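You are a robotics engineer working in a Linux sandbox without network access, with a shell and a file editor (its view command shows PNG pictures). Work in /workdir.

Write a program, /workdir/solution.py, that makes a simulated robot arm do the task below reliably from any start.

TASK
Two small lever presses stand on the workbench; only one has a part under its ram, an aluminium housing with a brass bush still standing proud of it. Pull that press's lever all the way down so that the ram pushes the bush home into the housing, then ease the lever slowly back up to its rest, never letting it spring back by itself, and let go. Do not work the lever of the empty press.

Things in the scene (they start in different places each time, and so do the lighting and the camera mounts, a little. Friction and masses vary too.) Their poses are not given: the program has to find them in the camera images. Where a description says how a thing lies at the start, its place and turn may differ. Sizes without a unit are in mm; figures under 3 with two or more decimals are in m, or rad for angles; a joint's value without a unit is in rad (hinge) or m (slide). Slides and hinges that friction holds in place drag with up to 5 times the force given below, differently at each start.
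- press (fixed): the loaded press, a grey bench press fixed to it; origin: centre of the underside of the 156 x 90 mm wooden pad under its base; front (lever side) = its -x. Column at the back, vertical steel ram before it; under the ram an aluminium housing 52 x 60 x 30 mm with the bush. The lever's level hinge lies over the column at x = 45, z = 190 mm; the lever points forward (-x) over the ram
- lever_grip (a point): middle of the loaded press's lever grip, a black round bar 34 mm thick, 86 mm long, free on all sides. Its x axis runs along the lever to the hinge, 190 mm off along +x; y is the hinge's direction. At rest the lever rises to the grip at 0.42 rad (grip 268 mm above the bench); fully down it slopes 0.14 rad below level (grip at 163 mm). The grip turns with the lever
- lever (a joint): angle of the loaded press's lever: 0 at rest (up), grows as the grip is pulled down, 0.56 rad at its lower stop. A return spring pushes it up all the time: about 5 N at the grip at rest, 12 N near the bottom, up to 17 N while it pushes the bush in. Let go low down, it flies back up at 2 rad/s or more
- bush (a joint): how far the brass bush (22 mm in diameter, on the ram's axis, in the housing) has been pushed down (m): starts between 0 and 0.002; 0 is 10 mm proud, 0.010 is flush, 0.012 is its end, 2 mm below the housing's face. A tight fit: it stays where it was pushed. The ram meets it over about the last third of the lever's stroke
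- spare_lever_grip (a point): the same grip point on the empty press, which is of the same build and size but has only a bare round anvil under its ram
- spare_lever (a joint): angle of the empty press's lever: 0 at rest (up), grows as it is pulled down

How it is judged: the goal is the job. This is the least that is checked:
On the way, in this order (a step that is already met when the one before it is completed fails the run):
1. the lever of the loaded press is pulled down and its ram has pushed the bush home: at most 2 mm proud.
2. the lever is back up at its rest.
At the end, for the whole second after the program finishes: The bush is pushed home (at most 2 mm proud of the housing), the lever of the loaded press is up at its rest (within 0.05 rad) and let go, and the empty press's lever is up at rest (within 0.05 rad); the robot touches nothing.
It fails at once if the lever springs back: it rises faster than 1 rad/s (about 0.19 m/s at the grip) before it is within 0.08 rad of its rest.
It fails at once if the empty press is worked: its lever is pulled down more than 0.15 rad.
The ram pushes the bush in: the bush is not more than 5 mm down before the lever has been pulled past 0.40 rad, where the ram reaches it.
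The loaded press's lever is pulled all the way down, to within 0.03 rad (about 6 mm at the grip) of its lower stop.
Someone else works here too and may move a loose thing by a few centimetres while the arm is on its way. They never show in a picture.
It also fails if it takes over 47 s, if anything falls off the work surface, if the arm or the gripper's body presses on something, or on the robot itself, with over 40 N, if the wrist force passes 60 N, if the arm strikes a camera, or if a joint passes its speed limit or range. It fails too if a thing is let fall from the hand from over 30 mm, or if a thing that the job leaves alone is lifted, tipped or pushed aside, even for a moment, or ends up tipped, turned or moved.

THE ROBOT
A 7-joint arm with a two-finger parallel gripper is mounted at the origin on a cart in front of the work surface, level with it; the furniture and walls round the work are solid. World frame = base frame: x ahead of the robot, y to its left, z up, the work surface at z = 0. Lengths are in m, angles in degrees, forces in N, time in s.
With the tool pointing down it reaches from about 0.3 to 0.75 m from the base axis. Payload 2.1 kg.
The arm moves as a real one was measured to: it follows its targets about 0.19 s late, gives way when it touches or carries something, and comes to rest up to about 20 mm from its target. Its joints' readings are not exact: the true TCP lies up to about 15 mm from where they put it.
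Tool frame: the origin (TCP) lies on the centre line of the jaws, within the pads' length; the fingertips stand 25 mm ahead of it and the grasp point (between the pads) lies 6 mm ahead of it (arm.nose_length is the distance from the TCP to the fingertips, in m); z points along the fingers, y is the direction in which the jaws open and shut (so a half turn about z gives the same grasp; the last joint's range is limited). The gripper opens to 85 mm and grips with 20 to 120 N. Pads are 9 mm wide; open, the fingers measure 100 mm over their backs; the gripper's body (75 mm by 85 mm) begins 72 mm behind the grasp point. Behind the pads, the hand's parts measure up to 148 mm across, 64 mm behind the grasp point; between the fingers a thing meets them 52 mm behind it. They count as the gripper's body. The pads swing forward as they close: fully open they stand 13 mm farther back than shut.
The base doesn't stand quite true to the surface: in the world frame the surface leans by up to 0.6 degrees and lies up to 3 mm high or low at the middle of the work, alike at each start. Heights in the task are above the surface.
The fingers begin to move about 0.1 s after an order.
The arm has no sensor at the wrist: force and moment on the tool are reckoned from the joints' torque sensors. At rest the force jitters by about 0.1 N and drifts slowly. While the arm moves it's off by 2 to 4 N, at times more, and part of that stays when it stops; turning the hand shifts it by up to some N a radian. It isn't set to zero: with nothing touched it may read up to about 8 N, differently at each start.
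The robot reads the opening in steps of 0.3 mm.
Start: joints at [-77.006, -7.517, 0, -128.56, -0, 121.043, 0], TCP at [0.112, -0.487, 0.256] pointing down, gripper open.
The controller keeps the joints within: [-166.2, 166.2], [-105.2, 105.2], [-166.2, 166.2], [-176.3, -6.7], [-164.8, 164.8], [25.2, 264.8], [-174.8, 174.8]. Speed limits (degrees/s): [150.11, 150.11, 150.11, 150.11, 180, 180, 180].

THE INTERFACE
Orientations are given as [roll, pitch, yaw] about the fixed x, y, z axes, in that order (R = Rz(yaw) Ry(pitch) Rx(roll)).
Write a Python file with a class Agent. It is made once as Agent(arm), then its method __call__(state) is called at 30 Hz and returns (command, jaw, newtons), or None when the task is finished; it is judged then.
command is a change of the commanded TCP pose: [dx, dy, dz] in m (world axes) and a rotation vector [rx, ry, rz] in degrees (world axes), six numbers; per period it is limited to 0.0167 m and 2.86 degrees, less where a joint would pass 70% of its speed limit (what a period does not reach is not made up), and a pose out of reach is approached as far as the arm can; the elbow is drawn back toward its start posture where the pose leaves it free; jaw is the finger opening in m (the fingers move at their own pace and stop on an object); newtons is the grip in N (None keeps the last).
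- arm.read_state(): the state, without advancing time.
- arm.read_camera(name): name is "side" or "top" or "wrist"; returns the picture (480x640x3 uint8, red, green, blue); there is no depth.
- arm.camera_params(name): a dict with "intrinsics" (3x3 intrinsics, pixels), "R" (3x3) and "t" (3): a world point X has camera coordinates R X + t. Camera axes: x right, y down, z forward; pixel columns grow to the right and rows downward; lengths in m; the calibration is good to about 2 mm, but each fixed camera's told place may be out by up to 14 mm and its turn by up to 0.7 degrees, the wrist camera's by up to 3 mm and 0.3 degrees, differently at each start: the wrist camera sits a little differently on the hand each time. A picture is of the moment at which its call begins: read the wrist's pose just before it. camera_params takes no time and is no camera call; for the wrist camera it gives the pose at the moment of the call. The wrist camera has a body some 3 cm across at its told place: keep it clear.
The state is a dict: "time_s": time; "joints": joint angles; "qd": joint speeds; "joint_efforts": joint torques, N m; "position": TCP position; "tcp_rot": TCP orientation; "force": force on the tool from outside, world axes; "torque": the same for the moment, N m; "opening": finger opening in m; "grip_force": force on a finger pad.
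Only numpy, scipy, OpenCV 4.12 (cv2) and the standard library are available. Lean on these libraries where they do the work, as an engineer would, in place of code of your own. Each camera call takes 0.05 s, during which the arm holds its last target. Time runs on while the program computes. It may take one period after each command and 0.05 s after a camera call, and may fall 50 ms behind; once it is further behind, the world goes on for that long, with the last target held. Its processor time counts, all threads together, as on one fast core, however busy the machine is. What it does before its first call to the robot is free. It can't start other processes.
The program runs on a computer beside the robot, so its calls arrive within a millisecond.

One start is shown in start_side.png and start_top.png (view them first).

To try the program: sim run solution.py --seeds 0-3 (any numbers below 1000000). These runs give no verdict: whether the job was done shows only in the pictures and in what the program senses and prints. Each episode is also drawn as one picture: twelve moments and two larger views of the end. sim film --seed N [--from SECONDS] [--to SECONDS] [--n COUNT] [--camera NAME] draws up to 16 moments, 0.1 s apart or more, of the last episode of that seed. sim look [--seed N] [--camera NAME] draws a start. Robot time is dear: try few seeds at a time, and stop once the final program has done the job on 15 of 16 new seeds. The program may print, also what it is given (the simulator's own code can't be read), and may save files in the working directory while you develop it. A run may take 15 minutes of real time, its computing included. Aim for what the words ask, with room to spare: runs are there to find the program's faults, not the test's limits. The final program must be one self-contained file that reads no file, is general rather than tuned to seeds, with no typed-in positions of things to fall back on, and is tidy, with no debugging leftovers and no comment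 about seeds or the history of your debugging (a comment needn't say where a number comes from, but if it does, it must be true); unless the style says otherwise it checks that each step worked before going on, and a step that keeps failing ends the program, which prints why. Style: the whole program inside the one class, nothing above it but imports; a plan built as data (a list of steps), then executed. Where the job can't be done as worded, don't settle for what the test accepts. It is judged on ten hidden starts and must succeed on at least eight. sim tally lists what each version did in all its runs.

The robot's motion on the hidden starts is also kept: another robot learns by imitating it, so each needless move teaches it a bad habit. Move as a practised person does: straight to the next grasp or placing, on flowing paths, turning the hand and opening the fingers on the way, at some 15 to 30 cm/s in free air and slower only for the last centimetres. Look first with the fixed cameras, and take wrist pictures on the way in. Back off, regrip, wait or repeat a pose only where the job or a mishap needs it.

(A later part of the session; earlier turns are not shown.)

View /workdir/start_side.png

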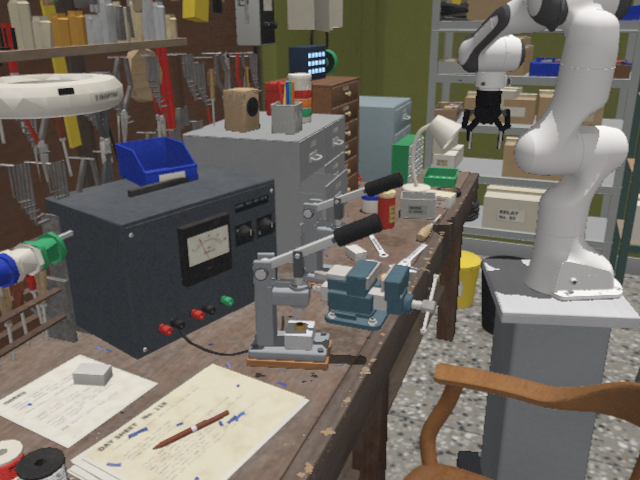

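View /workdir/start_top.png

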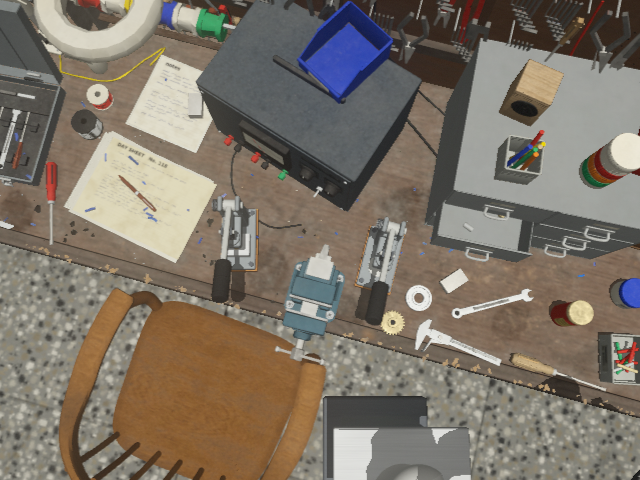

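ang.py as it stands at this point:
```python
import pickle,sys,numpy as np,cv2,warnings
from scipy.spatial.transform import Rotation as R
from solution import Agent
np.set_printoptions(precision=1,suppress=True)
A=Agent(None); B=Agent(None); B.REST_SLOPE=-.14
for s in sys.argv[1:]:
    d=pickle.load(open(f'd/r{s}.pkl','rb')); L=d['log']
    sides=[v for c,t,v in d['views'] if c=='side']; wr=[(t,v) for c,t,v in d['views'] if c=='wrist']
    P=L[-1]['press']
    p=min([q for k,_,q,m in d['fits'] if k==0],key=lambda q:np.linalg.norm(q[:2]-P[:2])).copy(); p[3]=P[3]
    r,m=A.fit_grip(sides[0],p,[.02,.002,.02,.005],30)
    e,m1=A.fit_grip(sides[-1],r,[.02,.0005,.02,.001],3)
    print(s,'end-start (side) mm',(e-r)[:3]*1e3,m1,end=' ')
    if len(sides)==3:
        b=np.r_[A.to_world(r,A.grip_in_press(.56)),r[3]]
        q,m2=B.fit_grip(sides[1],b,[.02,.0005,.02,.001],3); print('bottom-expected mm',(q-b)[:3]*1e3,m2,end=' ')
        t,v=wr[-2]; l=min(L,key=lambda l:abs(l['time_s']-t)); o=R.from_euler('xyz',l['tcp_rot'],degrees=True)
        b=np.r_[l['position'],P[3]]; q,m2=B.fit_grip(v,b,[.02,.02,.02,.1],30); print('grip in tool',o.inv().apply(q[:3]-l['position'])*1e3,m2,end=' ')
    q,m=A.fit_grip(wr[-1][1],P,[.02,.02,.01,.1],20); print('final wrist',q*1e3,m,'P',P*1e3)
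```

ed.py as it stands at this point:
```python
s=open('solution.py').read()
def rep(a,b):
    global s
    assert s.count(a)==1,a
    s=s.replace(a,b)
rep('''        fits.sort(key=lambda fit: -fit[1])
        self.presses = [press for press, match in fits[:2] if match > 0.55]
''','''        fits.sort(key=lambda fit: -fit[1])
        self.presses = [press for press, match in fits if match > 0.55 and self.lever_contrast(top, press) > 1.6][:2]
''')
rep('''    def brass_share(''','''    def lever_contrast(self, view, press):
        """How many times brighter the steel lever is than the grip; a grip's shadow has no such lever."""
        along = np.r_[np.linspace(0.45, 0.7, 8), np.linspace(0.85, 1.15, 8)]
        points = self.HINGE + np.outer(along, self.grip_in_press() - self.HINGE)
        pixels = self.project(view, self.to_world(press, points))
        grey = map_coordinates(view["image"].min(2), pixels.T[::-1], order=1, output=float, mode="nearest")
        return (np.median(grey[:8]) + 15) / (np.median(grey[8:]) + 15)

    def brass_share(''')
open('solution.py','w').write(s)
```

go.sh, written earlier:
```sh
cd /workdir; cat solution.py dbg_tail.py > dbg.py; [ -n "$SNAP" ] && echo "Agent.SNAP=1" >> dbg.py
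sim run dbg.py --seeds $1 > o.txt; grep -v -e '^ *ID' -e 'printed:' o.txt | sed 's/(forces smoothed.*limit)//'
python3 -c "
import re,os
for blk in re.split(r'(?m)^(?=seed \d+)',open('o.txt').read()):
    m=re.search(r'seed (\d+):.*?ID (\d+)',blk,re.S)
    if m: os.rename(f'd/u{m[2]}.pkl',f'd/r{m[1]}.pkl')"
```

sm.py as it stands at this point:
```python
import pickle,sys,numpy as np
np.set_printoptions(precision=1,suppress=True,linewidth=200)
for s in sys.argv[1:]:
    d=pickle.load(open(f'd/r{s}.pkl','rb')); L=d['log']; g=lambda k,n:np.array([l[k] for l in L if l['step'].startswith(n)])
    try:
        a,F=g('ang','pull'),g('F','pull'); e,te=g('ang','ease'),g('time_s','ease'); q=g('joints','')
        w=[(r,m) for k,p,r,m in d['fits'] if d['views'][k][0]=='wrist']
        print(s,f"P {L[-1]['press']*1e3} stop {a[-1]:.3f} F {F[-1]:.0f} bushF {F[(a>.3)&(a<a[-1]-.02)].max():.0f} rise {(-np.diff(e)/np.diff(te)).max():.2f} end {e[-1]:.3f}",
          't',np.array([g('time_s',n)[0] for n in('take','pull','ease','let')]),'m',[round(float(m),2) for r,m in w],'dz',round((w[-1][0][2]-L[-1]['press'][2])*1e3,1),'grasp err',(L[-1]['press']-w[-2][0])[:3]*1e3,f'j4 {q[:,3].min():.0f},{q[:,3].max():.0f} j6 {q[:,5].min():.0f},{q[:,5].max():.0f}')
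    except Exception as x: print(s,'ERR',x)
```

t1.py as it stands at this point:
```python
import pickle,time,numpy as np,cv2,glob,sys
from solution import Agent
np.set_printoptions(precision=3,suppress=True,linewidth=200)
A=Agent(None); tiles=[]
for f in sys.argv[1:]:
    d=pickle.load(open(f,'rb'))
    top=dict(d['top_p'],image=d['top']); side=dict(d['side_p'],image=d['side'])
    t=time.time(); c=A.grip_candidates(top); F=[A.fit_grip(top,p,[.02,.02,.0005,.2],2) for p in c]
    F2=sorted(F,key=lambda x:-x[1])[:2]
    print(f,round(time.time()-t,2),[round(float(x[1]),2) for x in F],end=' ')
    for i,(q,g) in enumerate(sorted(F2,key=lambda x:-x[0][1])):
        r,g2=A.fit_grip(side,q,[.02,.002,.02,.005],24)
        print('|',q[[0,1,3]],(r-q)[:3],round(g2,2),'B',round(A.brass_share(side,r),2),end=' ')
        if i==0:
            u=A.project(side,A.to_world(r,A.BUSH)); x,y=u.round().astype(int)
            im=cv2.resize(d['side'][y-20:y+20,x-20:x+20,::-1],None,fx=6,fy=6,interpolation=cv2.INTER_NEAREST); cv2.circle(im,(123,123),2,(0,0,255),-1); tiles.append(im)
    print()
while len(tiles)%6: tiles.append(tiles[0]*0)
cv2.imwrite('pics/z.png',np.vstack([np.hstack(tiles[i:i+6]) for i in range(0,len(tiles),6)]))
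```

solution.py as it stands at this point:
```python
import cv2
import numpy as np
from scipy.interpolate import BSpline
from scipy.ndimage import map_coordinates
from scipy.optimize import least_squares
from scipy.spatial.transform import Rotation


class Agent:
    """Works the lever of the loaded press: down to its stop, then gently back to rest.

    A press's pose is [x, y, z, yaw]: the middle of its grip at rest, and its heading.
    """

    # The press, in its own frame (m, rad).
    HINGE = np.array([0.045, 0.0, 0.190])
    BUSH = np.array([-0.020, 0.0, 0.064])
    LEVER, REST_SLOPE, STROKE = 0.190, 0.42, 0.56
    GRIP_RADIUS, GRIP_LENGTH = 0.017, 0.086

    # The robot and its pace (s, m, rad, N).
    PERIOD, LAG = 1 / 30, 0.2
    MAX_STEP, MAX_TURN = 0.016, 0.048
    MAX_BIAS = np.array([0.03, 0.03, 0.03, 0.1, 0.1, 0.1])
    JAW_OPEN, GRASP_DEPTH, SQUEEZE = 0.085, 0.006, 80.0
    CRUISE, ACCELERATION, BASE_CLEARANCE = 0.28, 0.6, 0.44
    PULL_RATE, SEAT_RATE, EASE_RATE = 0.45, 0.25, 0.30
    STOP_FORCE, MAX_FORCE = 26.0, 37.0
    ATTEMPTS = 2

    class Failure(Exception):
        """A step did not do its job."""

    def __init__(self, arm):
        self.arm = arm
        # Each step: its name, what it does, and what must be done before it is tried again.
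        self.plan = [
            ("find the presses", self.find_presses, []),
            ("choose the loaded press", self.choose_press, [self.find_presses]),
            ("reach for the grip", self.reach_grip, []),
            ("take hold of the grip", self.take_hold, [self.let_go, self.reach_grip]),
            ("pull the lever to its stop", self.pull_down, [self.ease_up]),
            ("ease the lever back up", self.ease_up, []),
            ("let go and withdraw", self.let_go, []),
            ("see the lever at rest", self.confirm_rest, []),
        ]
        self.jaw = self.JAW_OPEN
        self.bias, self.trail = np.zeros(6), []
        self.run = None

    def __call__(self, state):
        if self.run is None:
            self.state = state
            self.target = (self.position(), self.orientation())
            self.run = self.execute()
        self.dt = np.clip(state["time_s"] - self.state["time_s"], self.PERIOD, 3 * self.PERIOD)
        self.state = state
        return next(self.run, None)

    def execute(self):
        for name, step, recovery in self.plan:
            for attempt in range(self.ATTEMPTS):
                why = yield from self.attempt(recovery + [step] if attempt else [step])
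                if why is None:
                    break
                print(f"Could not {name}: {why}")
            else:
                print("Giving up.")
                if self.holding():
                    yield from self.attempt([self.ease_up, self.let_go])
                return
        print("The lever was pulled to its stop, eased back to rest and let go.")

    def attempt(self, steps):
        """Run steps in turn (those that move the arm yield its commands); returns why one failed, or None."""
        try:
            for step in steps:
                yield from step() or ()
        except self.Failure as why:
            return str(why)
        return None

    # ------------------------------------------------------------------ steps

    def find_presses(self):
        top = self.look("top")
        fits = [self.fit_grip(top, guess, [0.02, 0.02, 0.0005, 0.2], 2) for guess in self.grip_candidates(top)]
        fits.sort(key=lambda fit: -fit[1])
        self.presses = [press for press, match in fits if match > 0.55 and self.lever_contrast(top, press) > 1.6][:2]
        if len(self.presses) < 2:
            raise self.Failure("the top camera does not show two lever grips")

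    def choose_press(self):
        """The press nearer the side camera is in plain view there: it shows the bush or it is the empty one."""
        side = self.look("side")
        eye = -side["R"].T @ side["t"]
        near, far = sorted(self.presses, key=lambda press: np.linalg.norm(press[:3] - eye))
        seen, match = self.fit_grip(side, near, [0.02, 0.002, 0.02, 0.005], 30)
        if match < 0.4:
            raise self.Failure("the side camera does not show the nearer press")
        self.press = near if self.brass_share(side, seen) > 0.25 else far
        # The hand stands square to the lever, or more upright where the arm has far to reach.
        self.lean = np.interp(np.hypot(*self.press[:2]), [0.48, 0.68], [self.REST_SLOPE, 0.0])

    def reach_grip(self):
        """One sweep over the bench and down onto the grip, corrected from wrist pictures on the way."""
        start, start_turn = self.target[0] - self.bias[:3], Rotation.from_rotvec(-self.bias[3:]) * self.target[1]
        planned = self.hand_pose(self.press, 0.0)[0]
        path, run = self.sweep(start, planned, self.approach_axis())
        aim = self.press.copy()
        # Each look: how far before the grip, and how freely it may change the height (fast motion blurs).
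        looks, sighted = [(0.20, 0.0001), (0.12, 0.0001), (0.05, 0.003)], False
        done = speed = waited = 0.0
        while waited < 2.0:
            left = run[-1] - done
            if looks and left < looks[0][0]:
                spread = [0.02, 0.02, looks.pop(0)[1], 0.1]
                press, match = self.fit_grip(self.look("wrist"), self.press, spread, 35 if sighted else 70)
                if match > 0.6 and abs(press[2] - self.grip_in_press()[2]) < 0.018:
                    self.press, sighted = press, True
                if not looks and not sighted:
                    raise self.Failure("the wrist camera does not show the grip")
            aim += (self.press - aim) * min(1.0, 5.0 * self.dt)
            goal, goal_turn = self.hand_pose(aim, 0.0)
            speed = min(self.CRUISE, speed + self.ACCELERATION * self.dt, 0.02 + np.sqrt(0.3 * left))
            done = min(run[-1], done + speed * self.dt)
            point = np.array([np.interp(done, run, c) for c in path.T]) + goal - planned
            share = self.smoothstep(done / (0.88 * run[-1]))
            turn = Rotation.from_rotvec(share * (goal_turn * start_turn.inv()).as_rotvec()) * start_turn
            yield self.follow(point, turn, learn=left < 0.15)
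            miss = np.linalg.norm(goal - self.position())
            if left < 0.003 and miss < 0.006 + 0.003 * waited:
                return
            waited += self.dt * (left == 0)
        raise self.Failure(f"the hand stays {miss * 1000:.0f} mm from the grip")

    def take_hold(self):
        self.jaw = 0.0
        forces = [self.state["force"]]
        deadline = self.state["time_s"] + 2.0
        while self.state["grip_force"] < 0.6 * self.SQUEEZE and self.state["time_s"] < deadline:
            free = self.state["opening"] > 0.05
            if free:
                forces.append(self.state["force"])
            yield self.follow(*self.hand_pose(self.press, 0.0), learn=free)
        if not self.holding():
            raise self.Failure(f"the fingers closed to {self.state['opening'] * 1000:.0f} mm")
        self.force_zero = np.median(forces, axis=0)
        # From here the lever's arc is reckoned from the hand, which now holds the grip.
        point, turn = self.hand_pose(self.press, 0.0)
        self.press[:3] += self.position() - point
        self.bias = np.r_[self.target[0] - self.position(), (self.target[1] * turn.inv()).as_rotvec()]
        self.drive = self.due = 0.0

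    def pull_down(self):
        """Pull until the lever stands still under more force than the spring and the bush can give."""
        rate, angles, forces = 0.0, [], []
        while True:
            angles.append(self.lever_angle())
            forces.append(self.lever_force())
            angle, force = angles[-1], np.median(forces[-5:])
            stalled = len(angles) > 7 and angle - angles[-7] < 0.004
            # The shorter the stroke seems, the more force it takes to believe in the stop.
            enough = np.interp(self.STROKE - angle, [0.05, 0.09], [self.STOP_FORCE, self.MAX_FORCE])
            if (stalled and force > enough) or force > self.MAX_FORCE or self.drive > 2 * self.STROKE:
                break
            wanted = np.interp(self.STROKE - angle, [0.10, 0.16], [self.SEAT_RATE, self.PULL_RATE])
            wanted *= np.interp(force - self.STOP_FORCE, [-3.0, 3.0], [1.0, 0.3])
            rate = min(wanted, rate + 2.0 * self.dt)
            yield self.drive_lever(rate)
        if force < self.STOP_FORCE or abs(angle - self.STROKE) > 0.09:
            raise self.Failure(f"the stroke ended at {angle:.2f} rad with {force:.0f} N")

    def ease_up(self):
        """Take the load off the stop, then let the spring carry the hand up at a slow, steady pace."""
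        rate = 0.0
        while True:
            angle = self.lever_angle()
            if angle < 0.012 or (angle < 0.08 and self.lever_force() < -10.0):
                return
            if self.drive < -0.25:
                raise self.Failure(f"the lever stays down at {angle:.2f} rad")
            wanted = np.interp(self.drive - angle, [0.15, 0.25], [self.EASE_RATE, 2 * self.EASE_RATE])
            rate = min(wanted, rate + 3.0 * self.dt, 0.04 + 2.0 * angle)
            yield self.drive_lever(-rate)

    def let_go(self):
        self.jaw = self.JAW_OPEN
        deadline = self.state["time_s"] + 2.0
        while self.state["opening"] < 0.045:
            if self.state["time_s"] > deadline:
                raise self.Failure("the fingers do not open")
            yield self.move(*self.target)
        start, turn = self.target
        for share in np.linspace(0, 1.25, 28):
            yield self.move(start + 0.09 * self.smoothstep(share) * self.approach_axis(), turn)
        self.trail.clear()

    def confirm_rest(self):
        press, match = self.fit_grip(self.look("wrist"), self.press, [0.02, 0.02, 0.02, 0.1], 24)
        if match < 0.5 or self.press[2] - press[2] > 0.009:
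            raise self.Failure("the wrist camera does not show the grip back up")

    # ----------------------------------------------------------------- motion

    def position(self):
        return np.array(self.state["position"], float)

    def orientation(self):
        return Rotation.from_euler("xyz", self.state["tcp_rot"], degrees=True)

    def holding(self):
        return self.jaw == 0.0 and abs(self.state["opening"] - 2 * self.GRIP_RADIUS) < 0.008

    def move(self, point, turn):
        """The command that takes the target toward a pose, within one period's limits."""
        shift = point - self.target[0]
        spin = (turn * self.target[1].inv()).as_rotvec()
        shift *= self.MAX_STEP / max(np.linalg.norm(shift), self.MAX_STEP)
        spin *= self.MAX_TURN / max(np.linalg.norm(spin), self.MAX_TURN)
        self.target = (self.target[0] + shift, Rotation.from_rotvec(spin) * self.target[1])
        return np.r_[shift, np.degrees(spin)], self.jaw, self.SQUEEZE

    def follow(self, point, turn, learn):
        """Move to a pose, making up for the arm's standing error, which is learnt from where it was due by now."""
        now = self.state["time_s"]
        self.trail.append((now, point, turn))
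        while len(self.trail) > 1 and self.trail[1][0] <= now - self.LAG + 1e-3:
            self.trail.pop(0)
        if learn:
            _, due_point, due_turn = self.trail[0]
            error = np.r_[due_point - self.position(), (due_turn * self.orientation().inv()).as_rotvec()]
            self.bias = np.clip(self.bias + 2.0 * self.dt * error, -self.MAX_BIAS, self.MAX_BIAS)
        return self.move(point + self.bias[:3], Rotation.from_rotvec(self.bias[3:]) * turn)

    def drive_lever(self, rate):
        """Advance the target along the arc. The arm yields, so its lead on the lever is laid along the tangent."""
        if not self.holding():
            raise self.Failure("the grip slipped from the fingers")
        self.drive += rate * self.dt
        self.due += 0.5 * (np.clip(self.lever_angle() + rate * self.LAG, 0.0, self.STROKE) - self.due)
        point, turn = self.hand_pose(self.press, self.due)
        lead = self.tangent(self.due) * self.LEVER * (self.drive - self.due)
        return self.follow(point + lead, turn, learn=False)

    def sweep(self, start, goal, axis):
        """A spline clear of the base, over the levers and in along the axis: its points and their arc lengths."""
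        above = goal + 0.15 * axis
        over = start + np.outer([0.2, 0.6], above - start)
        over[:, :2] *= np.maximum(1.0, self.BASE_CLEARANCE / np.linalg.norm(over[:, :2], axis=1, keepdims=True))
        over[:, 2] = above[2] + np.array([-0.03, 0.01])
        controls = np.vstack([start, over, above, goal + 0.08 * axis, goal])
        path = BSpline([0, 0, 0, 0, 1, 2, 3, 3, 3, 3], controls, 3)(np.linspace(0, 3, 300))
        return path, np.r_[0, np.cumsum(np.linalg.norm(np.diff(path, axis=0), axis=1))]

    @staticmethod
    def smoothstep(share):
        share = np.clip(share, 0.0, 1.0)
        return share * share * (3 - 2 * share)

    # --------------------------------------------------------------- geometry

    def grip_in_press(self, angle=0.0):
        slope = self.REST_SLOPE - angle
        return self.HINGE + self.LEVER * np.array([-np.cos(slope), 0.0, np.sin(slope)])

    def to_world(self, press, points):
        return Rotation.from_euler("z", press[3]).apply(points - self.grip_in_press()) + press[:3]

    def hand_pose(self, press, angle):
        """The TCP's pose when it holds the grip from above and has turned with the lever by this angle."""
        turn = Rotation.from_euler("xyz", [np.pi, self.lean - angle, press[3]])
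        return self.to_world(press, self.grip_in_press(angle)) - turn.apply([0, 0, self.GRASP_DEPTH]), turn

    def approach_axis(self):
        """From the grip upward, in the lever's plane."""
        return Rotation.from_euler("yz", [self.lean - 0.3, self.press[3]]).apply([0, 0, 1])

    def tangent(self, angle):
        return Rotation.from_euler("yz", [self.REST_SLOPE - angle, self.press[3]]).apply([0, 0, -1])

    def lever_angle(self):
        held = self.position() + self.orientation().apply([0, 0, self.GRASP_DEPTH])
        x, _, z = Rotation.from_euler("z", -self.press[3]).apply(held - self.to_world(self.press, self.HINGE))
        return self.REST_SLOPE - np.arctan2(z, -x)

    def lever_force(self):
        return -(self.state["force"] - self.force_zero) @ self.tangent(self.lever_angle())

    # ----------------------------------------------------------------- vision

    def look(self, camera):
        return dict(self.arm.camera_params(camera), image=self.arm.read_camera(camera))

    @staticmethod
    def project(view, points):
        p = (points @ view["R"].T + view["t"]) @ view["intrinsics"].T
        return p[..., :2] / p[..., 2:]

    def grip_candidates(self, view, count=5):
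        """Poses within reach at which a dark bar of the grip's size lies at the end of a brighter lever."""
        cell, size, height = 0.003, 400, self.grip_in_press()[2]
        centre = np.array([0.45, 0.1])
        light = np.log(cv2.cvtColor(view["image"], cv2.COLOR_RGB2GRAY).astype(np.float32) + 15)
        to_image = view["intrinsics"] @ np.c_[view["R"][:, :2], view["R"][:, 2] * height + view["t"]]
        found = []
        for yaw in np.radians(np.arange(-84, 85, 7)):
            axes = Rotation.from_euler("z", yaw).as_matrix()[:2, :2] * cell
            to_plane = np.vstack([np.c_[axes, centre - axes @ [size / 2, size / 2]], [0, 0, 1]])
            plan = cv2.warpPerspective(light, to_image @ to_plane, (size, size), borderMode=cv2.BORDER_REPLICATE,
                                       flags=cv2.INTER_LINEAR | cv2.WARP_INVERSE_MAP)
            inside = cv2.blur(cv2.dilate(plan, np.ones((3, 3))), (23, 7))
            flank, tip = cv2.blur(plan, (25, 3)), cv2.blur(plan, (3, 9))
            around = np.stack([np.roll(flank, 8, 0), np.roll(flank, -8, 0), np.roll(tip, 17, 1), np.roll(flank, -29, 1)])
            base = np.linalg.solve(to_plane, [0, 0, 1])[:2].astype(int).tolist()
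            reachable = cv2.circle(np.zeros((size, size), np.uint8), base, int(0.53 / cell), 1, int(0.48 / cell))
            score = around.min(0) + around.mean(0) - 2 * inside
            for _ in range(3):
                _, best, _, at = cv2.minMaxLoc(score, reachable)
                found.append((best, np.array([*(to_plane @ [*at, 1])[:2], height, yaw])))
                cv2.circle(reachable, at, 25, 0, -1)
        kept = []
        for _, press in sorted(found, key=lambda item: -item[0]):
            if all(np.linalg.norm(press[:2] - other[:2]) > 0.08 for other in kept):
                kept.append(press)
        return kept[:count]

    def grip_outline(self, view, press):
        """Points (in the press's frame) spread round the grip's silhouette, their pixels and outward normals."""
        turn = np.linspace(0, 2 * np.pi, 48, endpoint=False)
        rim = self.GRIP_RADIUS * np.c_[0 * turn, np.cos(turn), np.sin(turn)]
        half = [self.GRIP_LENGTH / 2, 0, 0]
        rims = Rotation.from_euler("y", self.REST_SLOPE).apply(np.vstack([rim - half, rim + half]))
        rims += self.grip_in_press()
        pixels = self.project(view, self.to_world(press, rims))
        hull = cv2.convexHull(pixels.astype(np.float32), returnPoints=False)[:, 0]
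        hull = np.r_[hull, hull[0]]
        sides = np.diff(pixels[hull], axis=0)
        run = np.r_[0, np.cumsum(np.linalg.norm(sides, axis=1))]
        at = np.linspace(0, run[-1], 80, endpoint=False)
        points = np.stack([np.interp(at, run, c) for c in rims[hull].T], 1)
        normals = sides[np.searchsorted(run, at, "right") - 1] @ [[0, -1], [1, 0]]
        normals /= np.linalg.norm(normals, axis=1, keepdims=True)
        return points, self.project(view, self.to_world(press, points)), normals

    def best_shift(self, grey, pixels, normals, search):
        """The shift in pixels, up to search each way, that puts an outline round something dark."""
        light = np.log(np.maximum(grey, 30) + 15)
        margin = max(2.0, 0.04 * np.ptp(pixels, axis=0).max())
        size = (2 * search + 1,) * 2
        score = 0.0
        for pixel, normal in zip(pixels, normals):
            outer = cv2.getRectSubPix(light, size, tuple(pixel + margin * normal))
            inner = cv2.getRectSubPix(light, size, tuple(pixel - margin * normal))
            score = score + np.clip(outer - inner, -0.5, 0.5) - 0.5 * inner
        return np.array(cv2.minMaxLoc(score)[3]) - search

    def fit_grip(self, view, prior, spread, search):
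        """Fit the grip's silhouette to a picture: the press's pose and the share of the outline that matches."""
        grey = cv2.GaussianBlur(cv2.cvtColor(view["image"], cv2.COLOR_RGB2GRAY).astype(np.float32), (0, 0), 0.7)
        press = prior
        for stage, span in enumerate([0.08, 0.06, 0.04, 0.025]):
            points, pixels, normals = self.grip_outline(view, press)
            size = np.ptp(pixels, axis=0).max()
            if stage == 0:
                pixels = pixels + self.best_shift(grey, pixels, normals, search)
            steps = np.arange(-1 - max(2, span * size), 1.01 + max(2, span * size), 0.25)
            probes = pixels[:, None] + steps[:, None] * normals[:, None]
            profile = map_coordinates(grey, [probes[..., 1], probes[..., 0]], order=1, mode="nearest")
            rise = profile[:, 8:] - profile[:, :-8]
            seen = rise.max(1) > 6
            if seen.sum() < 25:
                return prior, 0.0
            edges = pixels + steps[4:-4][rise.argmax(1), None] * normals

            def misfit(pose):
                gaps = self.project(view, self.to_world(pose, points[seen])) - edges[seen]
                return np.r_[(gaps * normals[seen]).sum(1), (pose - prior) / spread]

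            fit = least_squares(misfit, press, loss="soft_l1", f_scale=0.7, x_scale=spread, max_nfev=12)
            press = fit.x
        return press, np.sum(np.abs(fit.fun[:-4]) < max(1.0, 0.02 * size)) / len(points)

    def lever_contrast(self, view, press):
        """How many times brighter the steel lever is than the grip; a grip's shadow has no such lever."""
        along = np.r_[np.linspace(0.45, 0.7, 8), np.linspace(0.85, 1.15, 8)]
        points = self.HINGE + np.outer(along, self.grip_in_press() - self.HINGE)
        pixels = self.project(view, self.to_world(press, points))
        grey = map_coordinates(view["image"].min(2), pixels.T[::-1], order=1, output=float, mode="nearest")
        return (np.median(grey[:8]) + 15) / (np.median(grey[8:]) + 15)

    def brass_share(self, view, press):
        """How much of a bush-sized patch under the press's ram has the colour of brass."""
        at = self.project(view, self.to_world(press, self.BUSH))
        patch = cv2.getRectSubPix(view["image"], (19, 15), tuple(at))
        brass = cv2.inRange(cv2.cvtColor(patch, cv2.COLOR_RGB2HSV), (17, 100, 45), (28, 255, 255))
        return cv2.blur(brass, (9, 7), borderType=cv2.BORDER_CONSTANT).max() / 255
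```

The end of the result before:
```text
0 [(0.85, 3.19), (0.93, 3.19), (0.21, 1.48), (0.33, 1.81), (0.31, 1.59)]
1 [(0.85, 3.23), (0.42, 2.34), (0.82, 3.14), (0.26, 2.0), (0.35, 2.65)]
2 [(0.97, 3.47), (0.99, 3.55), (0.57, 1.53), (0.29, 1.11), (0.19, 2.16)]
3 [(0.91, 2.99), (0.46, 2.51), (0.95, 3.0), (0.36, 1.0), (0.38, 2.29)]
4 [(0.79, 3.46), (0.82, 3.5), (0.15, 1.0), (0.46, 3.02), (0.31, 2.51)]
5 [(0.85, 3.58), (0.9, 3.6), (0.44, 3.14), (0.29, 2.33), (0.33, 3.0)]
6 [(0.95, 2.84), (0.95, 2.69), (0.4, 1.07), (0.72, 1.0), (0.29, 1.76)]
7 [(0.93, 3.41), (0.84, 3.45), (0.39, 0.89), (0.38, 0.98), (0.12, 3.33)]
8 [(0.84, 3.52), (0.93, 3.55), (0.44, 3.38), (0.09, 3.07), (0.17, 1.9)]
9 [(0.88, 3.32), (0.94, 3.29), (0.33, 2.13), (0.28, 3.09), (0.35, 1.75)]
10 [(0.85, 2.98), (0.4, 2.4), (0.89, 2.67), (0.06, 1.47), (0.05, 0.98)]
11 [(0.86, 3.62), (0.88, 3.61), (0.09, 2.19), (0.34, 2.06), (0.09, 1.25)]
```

```bash
cd /workdir; sed -i 's/np.linspace(0.45, 0.7, 8)/np.linspace(0.55, 0.72, 8)/' solution.py
cat > bush.py <<'E'
import pickle,sys,numpy as np,cv2
from solution import Agent
A=Agent(None); T=[]
for s in sys.argv[1:]:
    d=pickle.load(open(f'd/r{s}.pkl','rb')); P=d['log'][-1]['press']
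    sides=[v for c,t,v in d['views'] if c=='side']; w=[v for c,t,v in d['views'] if c=='wrist'][-1]
    p=min([q for k,_,q,m in d['fits'] if k==0],key=lambda q:np.linalg.norm(q[:2]-P[:2])).copy(); p[3]=P[3]
    r,m=A.fit_grip(sides[0],p,[.02,.002,.02,.005],30)
    c=tuple(A.project(sides[0],A.to_world(r,A.BUSH)))
    t=[cv2.resize(cv2.getRectSubPix(v['image'],(40,40),c),(160,160),interpolation=cv2.INTER_CUBIC) for v in (sides[0],sides[-1])]
    t.append(cv2.resize(cv2.getRectSubPix(w['image'],(120,120),tuple(A.project(w,A.to_world(P,A.BUSH)))),(160,160)))
    t=np.hstack(t)[...,::-1].copy(); cv2.putText(t,s,(2,16),0,.6,(0,255,255),2); T.append(t)
while len(T)%3: T.append(T[0]*0)
cv2.imwrite('pics/z.png',np.vstack([np.hstack(T[i:i+3]) for i in range(0,len(T),3)]))
E
SNAP=1 bash go.sh 100-105 | grep -v drawn; S=$(seq 100 105); python3 sm.py $S; python3 ang.py $S | cut -c1-140; python3 bush.py $S
```

View /workdir/pics/z.png

```text
seed 100: ran (13.57 s, 0.32 s of it while the program computed)
  peaks : {'wrist_N': 25.66, 'joint_speed': 0.4}
    The lever was pulled to its stop, eased back to rest and let go.
seed 101: ran (12.27 s, 0.09 s of it while the program computed)
  peaks : {'wrist_N': 33.23, 'joint_speed': 0.27}
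    The lever was pulled to its stop, eased back to rest and let go.
seed 102: ran (13.77 s, 0.23 s of it while the program computed)
  peaks : {'wrist_N': 27.16, 'joint_speed': 0.27}
    The lever was pulled to its stop, eased back to rest and let go.
seed 103: ran (11.82 s, 0.17 s of it while the program computed)
  peaks : {'wrist_N': 29.26, 'joint_speed': 0.25}
    The lever was pulled to its stop, eased back to rest and let go.
seed 104: ran (13.46 s, 0.14 s of it while the program computed)
  peaks : {'wrist_N': 30.02, 'joint_speed': 0.3}
    The lever was pulled to its stop, eased back to rest and let go.
seed 105: ran (13.77 s, 0.23 s of it while the program computed)
  peaks : {'wrist_N': 34.3, 'joint_speed': 0.37}
    The lever was pulled to its stop, eased back to rest and let go.
6 run
100 P [ 507.8  446.7  269.1 -661.4] stop 0.517 F 28 bushF 20 rise 0.28 end 0.015 t [ 5.6  6.1  8.2 11. ] m [0.86, 0.71, 0.96, 1.0] dz 3.1 grasp err [-1.5 -2.7  2. ] j4 -132,-74 j6 92,123
101 P [538.   -1.9 271.3  46.9] stop 0.554 F 28 bushF 14 rise 0.39 end 0.014 t [4.1 4.6 6.8 9.7] m [0.55, 0.99, 0.99, 1.0] dz -3.5 grasp err [-0.2  0.5  2.8] j4 -146,-88 j6 79,157
102 P [ 491.8  404.1  269.3 -499.1] stop 0.531 F 26 bushF 17 rise 0.32 end 0.013 t [ 5.6  6.1  8.3 11.2] m [0.95, 1.0, 1.0, 1.0] dz -0.5 grasp err [ 0.5 -1.8  1.4] j4 -131,-88 j6 92,132
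103 P [477.6 -22.  270.1  78. ] stop 0.563 F 28 bushF 18 rise 0.38 end 0.016 t [3.9 4.4 6.4 9.3] m [0.84, 1.0, 0.97, 0.99] dz -2.6 grasp err [-1.2 -0.3  1.8] j4 -150,-90 j6 73,148
104 P [ 495.2  379.9  275.5 -133.1] stop 0.538 F 28 bushF 16 rise 0.34 end 0.014 t [ 5.3  5.8  8.  10.9] m [0.84, 0.91, 0.93, 0.91] dz -0.7 grasp err [0.8 0.4 2.2] j4 -130,-84 j6 89,147
105 P [529.6 337.4 270.6  85.1] stop 0.542 F 27 bushF 14 rise 0.36 end 0.014 t [ 5.4  5.9  8.2 11.2] m [0.69, 1.0, 0.99, 1.0] dz -0.2 grasp err [ 1.6 -2.5  1.3] j4 -133,-89 j6 93,161
100 end-start (side) mm [ 1.5 -0.1 -0.3] 0.8 bottom-expected mm [-1.8 -0.  -3. ] 0.55 grip in tool [-7.5 -0.3  0. ] 0.6875 final wrist [ 507
101 end-start (side) mm [-0.  -0.   0.1] 0.8 bottom-expected mm [ 1.3  0.  -1. ] 0.7625 grip in tool [-0.2 -1.   5.7] 0.7625 final wrist [53
102 end-start (side) mm [ 0.1 -0.1 -0.1] 0.7875 bottom-expected mm [-1.5 -0.1  1.7] 0.575 grip in tool [-4.7 -0.5  5.3] 0.8 final wrist [ 49
103 end-start (side) mm [-0.2 -0.  -0. ] 0.8125 bottom-expected mm [-2.8 -0.  -0.4] 0.525 grip in tool [ 0.9 -1.8  2.1] 0.7 final wrist [479
104 end-start (side) mm [ 0.  -0.1 -0.1] 0.825 bottom-expected mm [-2.7 -0.1 -1.3] 0.825 grip in tool [-1.1 -0.   9.9] 0.8375 final wrist [ 
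105 end-start (side) mm [-0.  -0.1  0. ] 0.875 bottom-expected mm [-2.1 -0.  -0. ] 0.65 grip in tool [-4.6 -3.3  2.6] 0.8 final wrist [527.4
```

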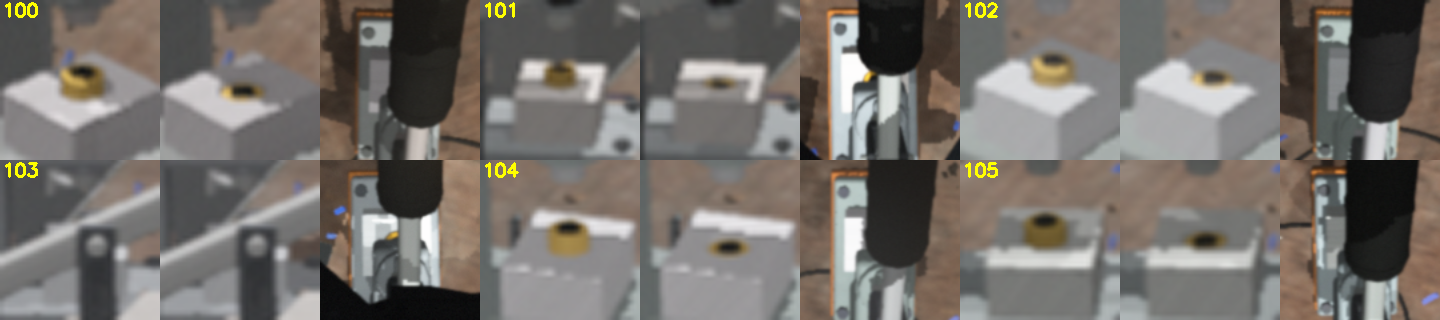

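```bash
cd /workdir; cat > br.py <<'E'
import pickle,sys
from solution import Agent
A=Agent(None)
for s in sys.argv[1:]:
    d=pickle.load(open(f'd/r{s}.pkl','rb')); k,p,r,m=[x for x in d['fits'] if x[0]==1][0]
    print(s,'side match',m,'brass',round(A.brass_share(d['views'][1][2],r),2),'top',sorted([round(float(x[3]),2) for x in d['fits'] if x[0]==0])[::-1][:3])
E
python3 br.py $(seq 100 105)
cat solution.py > inj.py; cat >> inj.py <<'E'

_B=Agent
class Agent(_B):
    n=0;k=0
    def take_hold(s):
        yield from super().take_hold()
        s.n+=1
        if s.n==1: raise s.Failure('injected')
    def pull_down(s):
        yield from super().pull_down()
        raise s.Failure('injected')
E
sim run inj.py --seeds 3-3; sed -n 1,30p solution.py; sed -n '/- geometry/,$p' solution.py; awk 'length>120' solution.py
```

```text
100 side match 0.9625 brass 0.89 top [0.95, 0.86, 0.55]
101 side match 0.725 brass 0.0 top [0.89, 0.86, 0.3]
102 side match 0.7875 brass 0.7 top [0.96, 0.93, 0.54]
103 side match 0.8125 brass 0.0 top [0.86, 0.84, 0.76]
104 side match 0.8625 brass 0.87 top [0.81, 0.78, 0.36]
105 side match 0.8875 brass 0.87 top [0.89, 0.82, 0.4]
seed 3: ran (19.9 s, 0.07 s of it while the program computed)
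  peaks (forces smoothed over 0.04 s; joint_speed as a share of its limit): {'wrist_N': 32.64, 'joint_speed': 0.24}
  printed:
    Could not take hold of the grip: injected
    Could not pull the lever to its stop: injected
    Could not pull the lever to its stop: injected
    Giving up.
seed 3 drawn, picture: /workdir/pics/film_35_3.png
1 run
import cv2
import numpy as np
from scipy.interpolate import BSpline
from scipy.ndimage import map_coordinates
from scipy.optimize import least_squares
from scipy.spatial.transform import Rotation


class Agent:
    """Works the lever of the loaded press: down to its stop, then gently back to rest.

    A press's pose is [x, y, z, yaw]: the middle of its grip at rest, and its heading.
    """

    # The press, in its own frame (m, rad).
    HINGE = np.array([0.045, 0.0, 0.190])
    BUSH = np.array([-0.020, 0.0, 0.064])
    LEVER, REST_SLOPE, STROKE = 0.190, 0.42, 0.56
    GRIP_RADIUS, GRIP_LENGTH = 0.017, 0.086

    # The robot and its pace (s, m, rad, N).
    PERIOD, LAG = 1 / 30, 0.2
    MAX_STEP, MAX_TURN = 0.016, 0.048
    MAX_BIAS = np.array([0.03, 0.03, 0.03, 0.1, 0.1, 0.1])
    JAW_OPEN, GRASP_DEPTH, SQUEEZE = 0.085, 0.006, 80.0
    CRUISE, ACCELERATION, BASE_CLEARANCE = 0.28, 0.6, 0.44
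    PULL_RATE, SEAT_RATE, EASE_RATE = 0.45, 0.25, 0.30
    STOP_FORCE, MAX_FORCE = 26.0, 37.0
    ATTEMPTS = 2

    # --------------------------------------------------------------- geometry

    def grip_in_press(self, angle=0.0):
        slope = self.REST_SLOPE - angle
        return self.HINGE + self.LEVER * np.array([-np.cos(slope), 0.0, np.sin(slope)])

    def to_world(self, press, points):
        return Rotation.from_euler("z", press[3]).apply(points - self.grip_in_press()) + press[:3]

    def hand_pose(self, press, angle):
        """The TCP's pose when it holds the grip from above and has turned with the lever by this angle."""
        turn = Rotation.from_euler("xyz", [np.pi, self.lean - angle, press[3]])
        return self.to_world(press, self.grip_in_press(angle)) - turn.apply([0, 0, self.GRASP_DEPTH]), turn

    def approach_axis(self):
        """From the grip upward, in the lever's plane."""
        return Rotation.from_euler("yz", [self.lean - 0.3, self.press[3]]).apply([0, 0, 1])

    def tangent(self, angle):
        return Rotation.from_euler("yz", [self.REST_SLOPE - angle, self.press[3]]).apply([0, 0, -1])

    def lever_angle(self):
        held = self.position() + self.orientation().apply([0, 0, self.GRASP_DEPTH])
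        x, _, z = Rotation.from_euler("z", -self.press[3]).apply(held - self.to_world(self.press, self.HINGE))
        return self.REST_SLOPE - np.arctan2(z, -x)

    def lever_force(self):
        return -(self.state["force"] - self.force_zero) @ self.tangent(self.lever_angle())

    # ----------------------------------------------------------------- vision

    def look(self, camera):
        return dict(self.arm.camera_params(camera), image=self.arm.read_camera(camera))

    @staticmethod
    def project(view, points):
        p = (points @ view["R"].T + view["t"]) @ view["intrinsics"].T
        return p[..., :2] / p[..., 2:]

    def grip_candidates(self, view, count=5):
        """Poses within reach at which a dark bar of the grip's size lies at the end of a brighter lever."""
        cell, size, height = 0.003, 400, self.grip_in_press()[2]
        centre = np.array([0.45, 0.1])
        light = np.log(cv2.cvtColor(view["image"], cv2.COLOR_RGB2GRAY).astype(np.float32) + 15)
        to_image = view["intrinsics"] @ np.c_[view["R"][:, :2], view["R"][:, 2] * height + view["t"]]
        found = []
        for yaw in np.radians(np.arange(-84, 85, 7)):
            axes = Rotation.from_euler("z", yaw).as_matrix()[:2, :2] * cell
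            to_plane = np.vstack([np.c_[axes, centre - axes @ [size / 2, size / 2]], [0, 0, 1]])
            plan = cv2.warpPerspective(light, to_image @ to_plane, (size, size), borderMode=cv2.BORDER_REPLICATE,
                                       flags=cv2.INTER_LINEAR | cv2.WARP_INVERSE_MAP)
            inside = cv2.blur(cv2.dilate(plan, np.ones((3, 3))), (23, 7))
            flank, tip = cv2.blur(plan, (25, 3)), cv2.blur(plan, (3, 9))
            around = np.stack([np.roll(flank, 8, 0), np.roll(flank, -8, 0), np.roll(tip, 17, 1), np.roll(flank, -29, 1)])
            base = np.linalg.solve(to_plane, [0, 0, 1])[:2].astype(int).tolist()
            reachable = cv2.circle(np.zeros((size, size), np.uint8), base, int(0.53 / cell), 1, int(0.48 / cell))
            score = around.min(0) + around.mean(0) - 2 * inside
            for _ in range(3):
                _, best, _, at = cv2.minMaxLoc(score, reachable)
                found.append((best, np.array([*(to_plane @ [*at, 1])[:2], height, yaw])))
                cv2.circle(reachable, at, 25, 0, -1)
        kept = []
        for _, press in sorted(found, key=lambda item: -item[0]):
            if all(np.linalg.norm(press[:2] - other[:2]) > 0.08 for other in kept):
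                kept.append(press)
        return kept[:count]

    def grip_outline(self, view, press):
        """Points (in the press's frame) spread round the grip's silhouette, their pixels and outward normals."""
        turn = np.linspace(0, 2 * np.pi, 48, endpoint=False)
        rim = self.GRIP_RADIUS * np.c_[0 * turn, np.cos(turn), np.sin(turn)]
        half = [self.GRIP_LENGTH / 2, 0, 0]
        rims = Rotation.from_euler("y", self.REST_SLOPE).apply(np.vstack([rim - half, rim + half]))
        rims += self.grip_in_press()
        pixels = self.project(view, self.to_world(press, rims))
        hull = cv2.convexHull(pixels.astype(np.float32), returnPoints=False)[:, 0]
        hull = np.r_[hull, hull[0]]
        sides = np.diff(pixels[hull], axis=0)
        run = np.r_[0, np.cumsum(np.linalg.norm(sides, axis=1))]
        at = np.linspace(0, run[-1], 80, endpoint=False)
        points = np.stack([np.interp(at, run, c) for c in rims[hull].T], 1)
        normals = sides[np.searchsorted(run, at, "right") - 1] @ [[0, -1], [1, 0]]
        normals /= np.linalg.norm(normals, axis=1, keepdims=True)
        return points, self.project(view, self.to_world(press, points)), normals

    def best_shift(self, grey, pixels, normals, search):
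        """The shift in pixels, up to search each way, that puts an outline round something dark."""
        light = np.log(np.maximum(grey, 30) + 15)
        margin = max(2.0, 0.04 * np.ptp(pixels, axis=0).max())
        size = (2 * search + 1,) * 2
        score = 0.0
        for pixel, normal in zip(pixels, normals):
            outer = cv2.getRectSubPix(light, size, tuple(pixel + margin * normal))
            inner = cv2.getRectSubPix(light, size, tuple(pixel - margin * normal))
            score = score + np.clip(outer - inner, -0.5, 0.5) - 0.5 * inner
        return np.array(cv2.minMaxLoc(score)[3]) - search

    def fit_grip(self, view, prior, spread, search):
        """Fit the grip's silhouette to a picture: the press's pose and the share of the outline that matches."""
        grey = cv2.GaussianBlur(cv2.cvtColor(view["image"], cv2.COLOR_RGB2GRAY).astype(np.float32), (0, 0), 0.7)
        press = prior
        for stage, span in enumerate([0.08, 0.06, 0.04, 0.025]):
            points, pixels, normals = self.grip_outline(view, press)
            size = np.ptp(pixels, axis=0).max()
            if stage == 0:
                pixels = pixels + self.best_shift(grey, pixels, normals, search)
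            steps = np.arange(-1 - max(2, span * size), 1.01 + max(2, span * size), 0.25)
            probes = pixels[:, None] + steps[:, None] * normals[:, None]
            profile = map_coordinates(grey, [probes[..., 1], probes[..., 0]], order=1, mode="nearest")
            rise = profile[:, 8:] - profile[:, :-8]
            seen = rise.max(1) > 6
            if seen.sum() < 25:
                return prior, 0.0
            edges = pixels + steps[4:-4][rise.argmax(1), None] * normals

            def misfit(pose):
                gaps = self.project(view, self.to_world(pose, points[seen])) - edges[seen]
                return np.r_[(gaps * normals[seen]).sum(1), (pose - prior) / spread]

            fit = least_squares(misfit, press, loss="soft_l1", f_scale=0.7, x_scale=spread, max_nfev=12)
            press = fit.x
        return press, np.sum(np.abs(fit.fun[:-4]) < max(1.0, 0.02 * size)) / len(points)

    def lever_contrast(self, view, press):
        """How many times brighter the steel lever is than the grip; a grip's shadow has no such lever."""
        along = np.r_[np.linspace(0.55, 0.72, 8), np.linspace(0.85, 1.15, 8)]
        points = self.HINGE + np.outer(along, self.grip_in_press() - self.HINGE)
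        pixels = self.project(view, self.to_world(press, points))
        grey = map_coordinates(view["image"].min(2), pixels.T[::-1], order=1, output=float, mode="nearest")
        return (np.median(grey[:8]) + 15) / (np.median(grey[8:]) + 15)

    def brass_share(self, view, press):
        """How much of a bush-sized patch under the press's ram has the colour of brass."""
        at = self.project(view, self.to_world(press, self.BUSH))
        patch = cv2.getRectSubPix(view["image"], (19, 15), tuple(at))
        brass = cv2.inRange(cv2.cvtColor(patch, cv2.COLOR_RGB2HSV), (17, 100, 45), (28, 255, 255))
        return cv2.blur(brass, (9, 7), borderType=cv2.BORDER_CONSTANT).max() / 255
            around = np.stack([np.roll(flank, 8, 0), np.roll(flank, -8, 0), np.roll(tip, 17, 1), np.roll(flank, -29, 1)])
```

```bash
cd /workdir; cat > ed.py <<'E'
s=open('solution.py').read()
def rep(a,b):
    global s
    assert s.count(a)==1,a
    s=s.replace(a,b)
rep('''        cell, size, height = 0.003, 400, self.grip_in_press()[2]
        centre = np.array([0.45, 0.1])
''','''        # The picture is redrawn as a plan of the arm's workspace at the grip's height, once for each heading.
        cell, size, height = 0.003, 400, self.grip_in_press()[2]
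        centre = np.array([0.45, 0.1])
        inner_reach, outer_reach = 0.29, 0.77
''')
rep('''            flank, tip = cv2.blur(plan, (25, 3)), cv2.blur(plan, (3, 9))
            around = np.stack([np.roll(flank, 8, 0), np.roll(flank, -8, 0), np.roll(tip, 17, 1), np.roll(flank, -29, 1)])
''','''            strip, bar = cv2.blur(plan, (25, 3)), cv2.blur(plan, (3, 9))
            # Both flanks, the free end and the lever must all be brighter than the inside.
            around = np.stack([np.roll(strip, 8, 0), np.roll(strip, -8, 0),
                               np.roll(bar, 17, 1), np.roll(strip, -29, 1)])
''')
rep('''            reachable = cv2.circle(np.zeros((size, size), np.uint8), base, int(0.53 / cell), 1, int(0.48 / cell))
''','''            reachable = cv2.circle(np.zeros((size, size), np.uint8), base, int(outer_reach / cell), 1, -1)
            cv2.circle(reachable, base, int(inner_reach / cell), 0, -1)
''')
rep('''the share of the outline that matches."""
''','''the share of the outline that matches.

        spread is how far each figure of the pose may be off the prior; search is how far to look, in pixels.
        """
''')
open('solution.py','w').write(s)
E
python3 ed.py; python3 - <<'E'
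import pickle
from solution import Agent
A=Agent(None)
for s in range(100,106):
    top=pickle.load(open(f'd/r{s}.pkl','rb'))['views'][0][2]
    F=[A.fit_grip(top,p,[.02,.02,.0005,.2],2) for p in A.grip_candidates(top)]
    print(s,[(round(float(m),2),round(float(A.lever_contrast(top,p)),2)) for p,m in F])
E
bash go.sh 200-207 | grep -v drawn; S=$(seq 200 207); python3 sm.py $S; python3 br.py $S; python3 ang.py $S | cut -c1-55; python3 bush.py $S
```

View /workdir/pics/z.png

```text
100 [(0.95, 2.62), (0.55, 0.87), (0.86, 2.52), (0.28, 1.78), (0.36, 1.8)]
101 [(0.89, 3.64), (0.86, 3.53), (0.1, 1.0), (0.3, 2.28), (0.1, 0.97)]
102 [(0.46, 2.23), (0.93, 2.93), (0.96, 2.78), (0.29, 1.13), (0.54, 1.08)]
103 [(0.84, 3.32), (0.86, 3.3), (0.28, 1.71), (0.76, 1.0), (0.14, 1.01)]
104 [(0.78, 3.29), (0.81, 3.3), (0.36, 1.07), (0.3, 1.36), (0.33, 0.99)]
105 [(0.89, 3.47), (0.4, 2.93), (0.82, 3.28), (0.33, 2.47), (0.38, 1.59)]
seed 200: ran (13.47 s, 0.22 s of it while the program computed)
  peaks : {'wrist_N': 29.62, 'joint_speed': 0.29}
    The lever was pulled to its stop, eased back to rest and let go.
seed 201: ran (13.62 s, 0.17 s of it while the program computed)
  peaks : {'wrist_N': 30.16, 'joint_speed': 0.32}
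    The lever was pulled to its stop, eased back to rest and let go.
seed 202: ran (13.34 s, 0.23 s of it while the program computed)
  peaks : {'wrist_N': 31.99, 'joint_speed': 0.33}
    The lever was pulled to its stop, eased back to rest and let go.
seed 203: ran (13.66 s, 0.21 s of it while the program computed)
  peaks : {'wrist_N': 30.52, 'joint_speed': 0.32}
    The lever was pulled to its stop, eased back to rest and let go.
seed 204: ran (13.85 s, 0.17 s of it while the program computed)
  peaks : {'wrist_N': 28.1, 'joint_speed': 0.36}
    The lever was pulled to its stop, eased back to rest and let go.
seed 205: ran (13.53 s, 0.18 s of it while the program computed)
  peaks : {'wrist_N': 27.98, 'joint_speed': 0.3}
    The lever was pulled to its stop, eased back to rest and let go.
seed 206: ran (13.65 s, 0.23 s of it while the program computed)
  peaks : {'wrist_N': 30.01, 'joint_speed': 0.32}
    The lever was pulled to its stop, eased back to rest and let go.
seed 207: ran (13.48 s, 0.23 s of it while the program computed)
  peaks : {'wrist_N': 29.39, 'joint_speed': 0.27}
    The lever was pulled to its stop, eased back to rest and let go.
8 run
200 P [ 480.5  370.8  268.3 -105.7] stop 0.535 F 29 bushF 18 rise 0.34 end 0.012 t [ 5.3  5.8  8.  10.9] m [0.68, 0.85, 0.99, 0.97] dz 0.9 grasp err [ 1.2 -0.3  1.7] j4 -129,-87 j6 87,148
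201 P [500.1 395.9 271.  -65.8] stop 0.537 F 26 bushF 16 rise 0.34 end 0.014 t [ 5.5  6.   8.2 11.1] m [0.71, 0.99, 0.99, 1.0] dz -1.4 grasp err [0.6 0.1 1.7] j4 -131,-85 j6 91,150
202 P [499.2 327.7 269.4 179. ] stop 0.536 F 29 bushF 16 rise 0.36 end 0.013 t [ 5.2  5.7  7.9 10.8] m [0.62, 1.0, 0.97, 0.99] dz -1.5 grasp err [1.4 1.6 1.8] j4 -137,-87 j6 87,161
203 P [ 571.4  343.5  267.8 -246.9] stop 0.528 F 29 bushF 17 rise 0.34 end 0.013 t [ 5.5  6.   8.2 11.1] m [0.57, 0.99, 0.96, 1.0] dz 0.4 grasp err [ 0.2 -1.3  1.5] j4 -131,-81 j6 95,148
204 P [ 547.2  445.1  272.8 -407.7] stop 0.530 F 28 bushF 18 rise 0.32 end 0.012 t [ 5.6  6.1  8.3 11.3] m [1.0, 0.86, 1.0, 1.0] dz -1.1 grasp err [-0.4 -0.5  2.1] j4 -133,-67 j6 94,133
205 P [ 576.6  332.8  272.7 -283.9] stop 0.541 F 27 bushF 18 rise 0.34 end 0.014 t [ 5.4  5.9  8.1 11. ] m [0.78, 0.9, 1.0, 1.0] dz -0.9 grasp err [0.7 0.4 2. ] j4 -130,-81 j6 95,147
206 P [ 571.4  339.1  269.1 -142.8] stop 0.537 F 29 bushF 18 rise 0.35 end 0.013 t [ 5.5  6.   8.2 11.1] m [0.56, 0.85, 0.96, 1.0] dz 0.8 grasp err [ 0.3 -1.3  1.3] j4 -129,-80 j6 94,152
207 P [ 489.4  363.1  271.6 -164.7] stop 0.541 F 29 bushF 18 rise 0.34 end 0.014 t [ 5.3  5.8  8.  10.9] m [0.85, 0.82, 1.0, 0.97] dz -1.3 grasp err [1.6 1.4 2. ] j4 -129,-87 j6 88,147
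200 side match 0.975 brass 0.92 top [0.97, 0.93, 0.31]
201 side match 0.85 brass 0.81 top [0.88, 0.82, 0.31]
202 side match 0.9 brass 0.82 top [1.0, 0.97, 0.24]
203 side match 0.825 brass 0.78 top [0.91, 0.91, 0.39]
204 side match 0.975 brass 0.91 top [0.94, 0.93, 0.39]
205 side match 0.8625 brass 0.75 top [0.94, 0.93, 0.2]
206 side match 0.8625 brass 0.79 top [0.88, 0.82, 0.4]
207 side match 0.875 brass 0.68 top [0.94, 0.9, 0.49]
200 end-start (side) mm [-0.1 -0.   0.1] 0.9625 final w
201 end-start (side) mm [ 0.1 -0.1 -0.1] 0.8375 final w
202 end-start (side) mm [ 0.   0.  -0.2] 0.975 final wr
203 end-start (side) mm [ 0.  -0.1 -0.1] 0.85 final wri
204 end-start (side) mm [-0.  -0.1 -0. ] 0.925 final wr
205 end-start (side) mm [-0.6 -0.1  0.3] 0.7875 final w
206 end-start (side) mm [-0.  -0.1 -0. ] 0.85 final wri
207 end-start (side) mm [-0.2 -0.   0.2] 0.8875 final w
```

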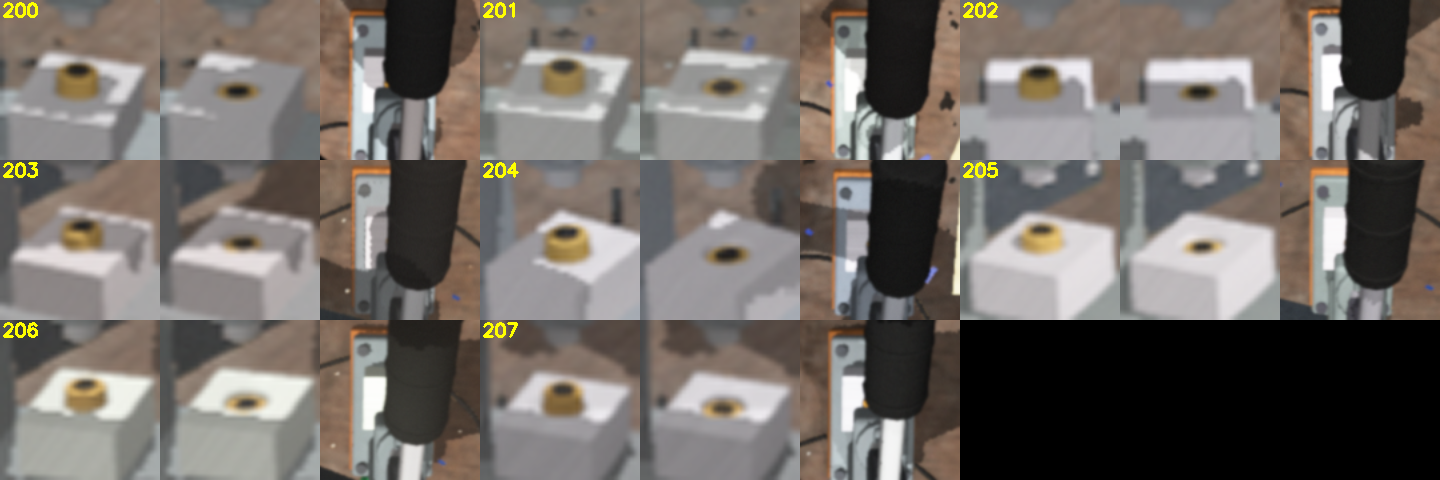

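```bash
cd /workdir; for s in $(seq 208 227); do sim look --seed $s >/dev/null; done; python3 -c "
import cv2,numpy as np
T=[]
for s in range(208,228):
    t=cv2.imread(f'pics/look_{s}.png')[150:410,200:480].copy(); cv2.putText(t,str(s),(2,20),0,.7,(0,255,255),2); T.append(t)
cv2.imwrite('pics/z.png',np.vstack([np.hstack(T[i:i+5]) for i in range(0,20,5)]))"
```

View /workdir/pics/z.png

```text
[ WARN:0@0.008] global loadsave.cpp:275 findDecoder imread_('pics/look_208.png'): can't open/read file: check file path/integrity
Traceback (most recent call last):
  File "<string>", line 5, in <module>
    t=cv2.imread(f'pics/look_{s}.png')[150:410,200:480].copy(); cv2.putText(t,str(s),(2,20),0,.7,(0,255,255),2); T.append(t)
      ~~~~~~~~~~~~~~~~~~~~~~~~~~~~~~~~^^^^^^^^^^^^^^^^^
TypeError: 'NoneType' object is not subscriptable
```

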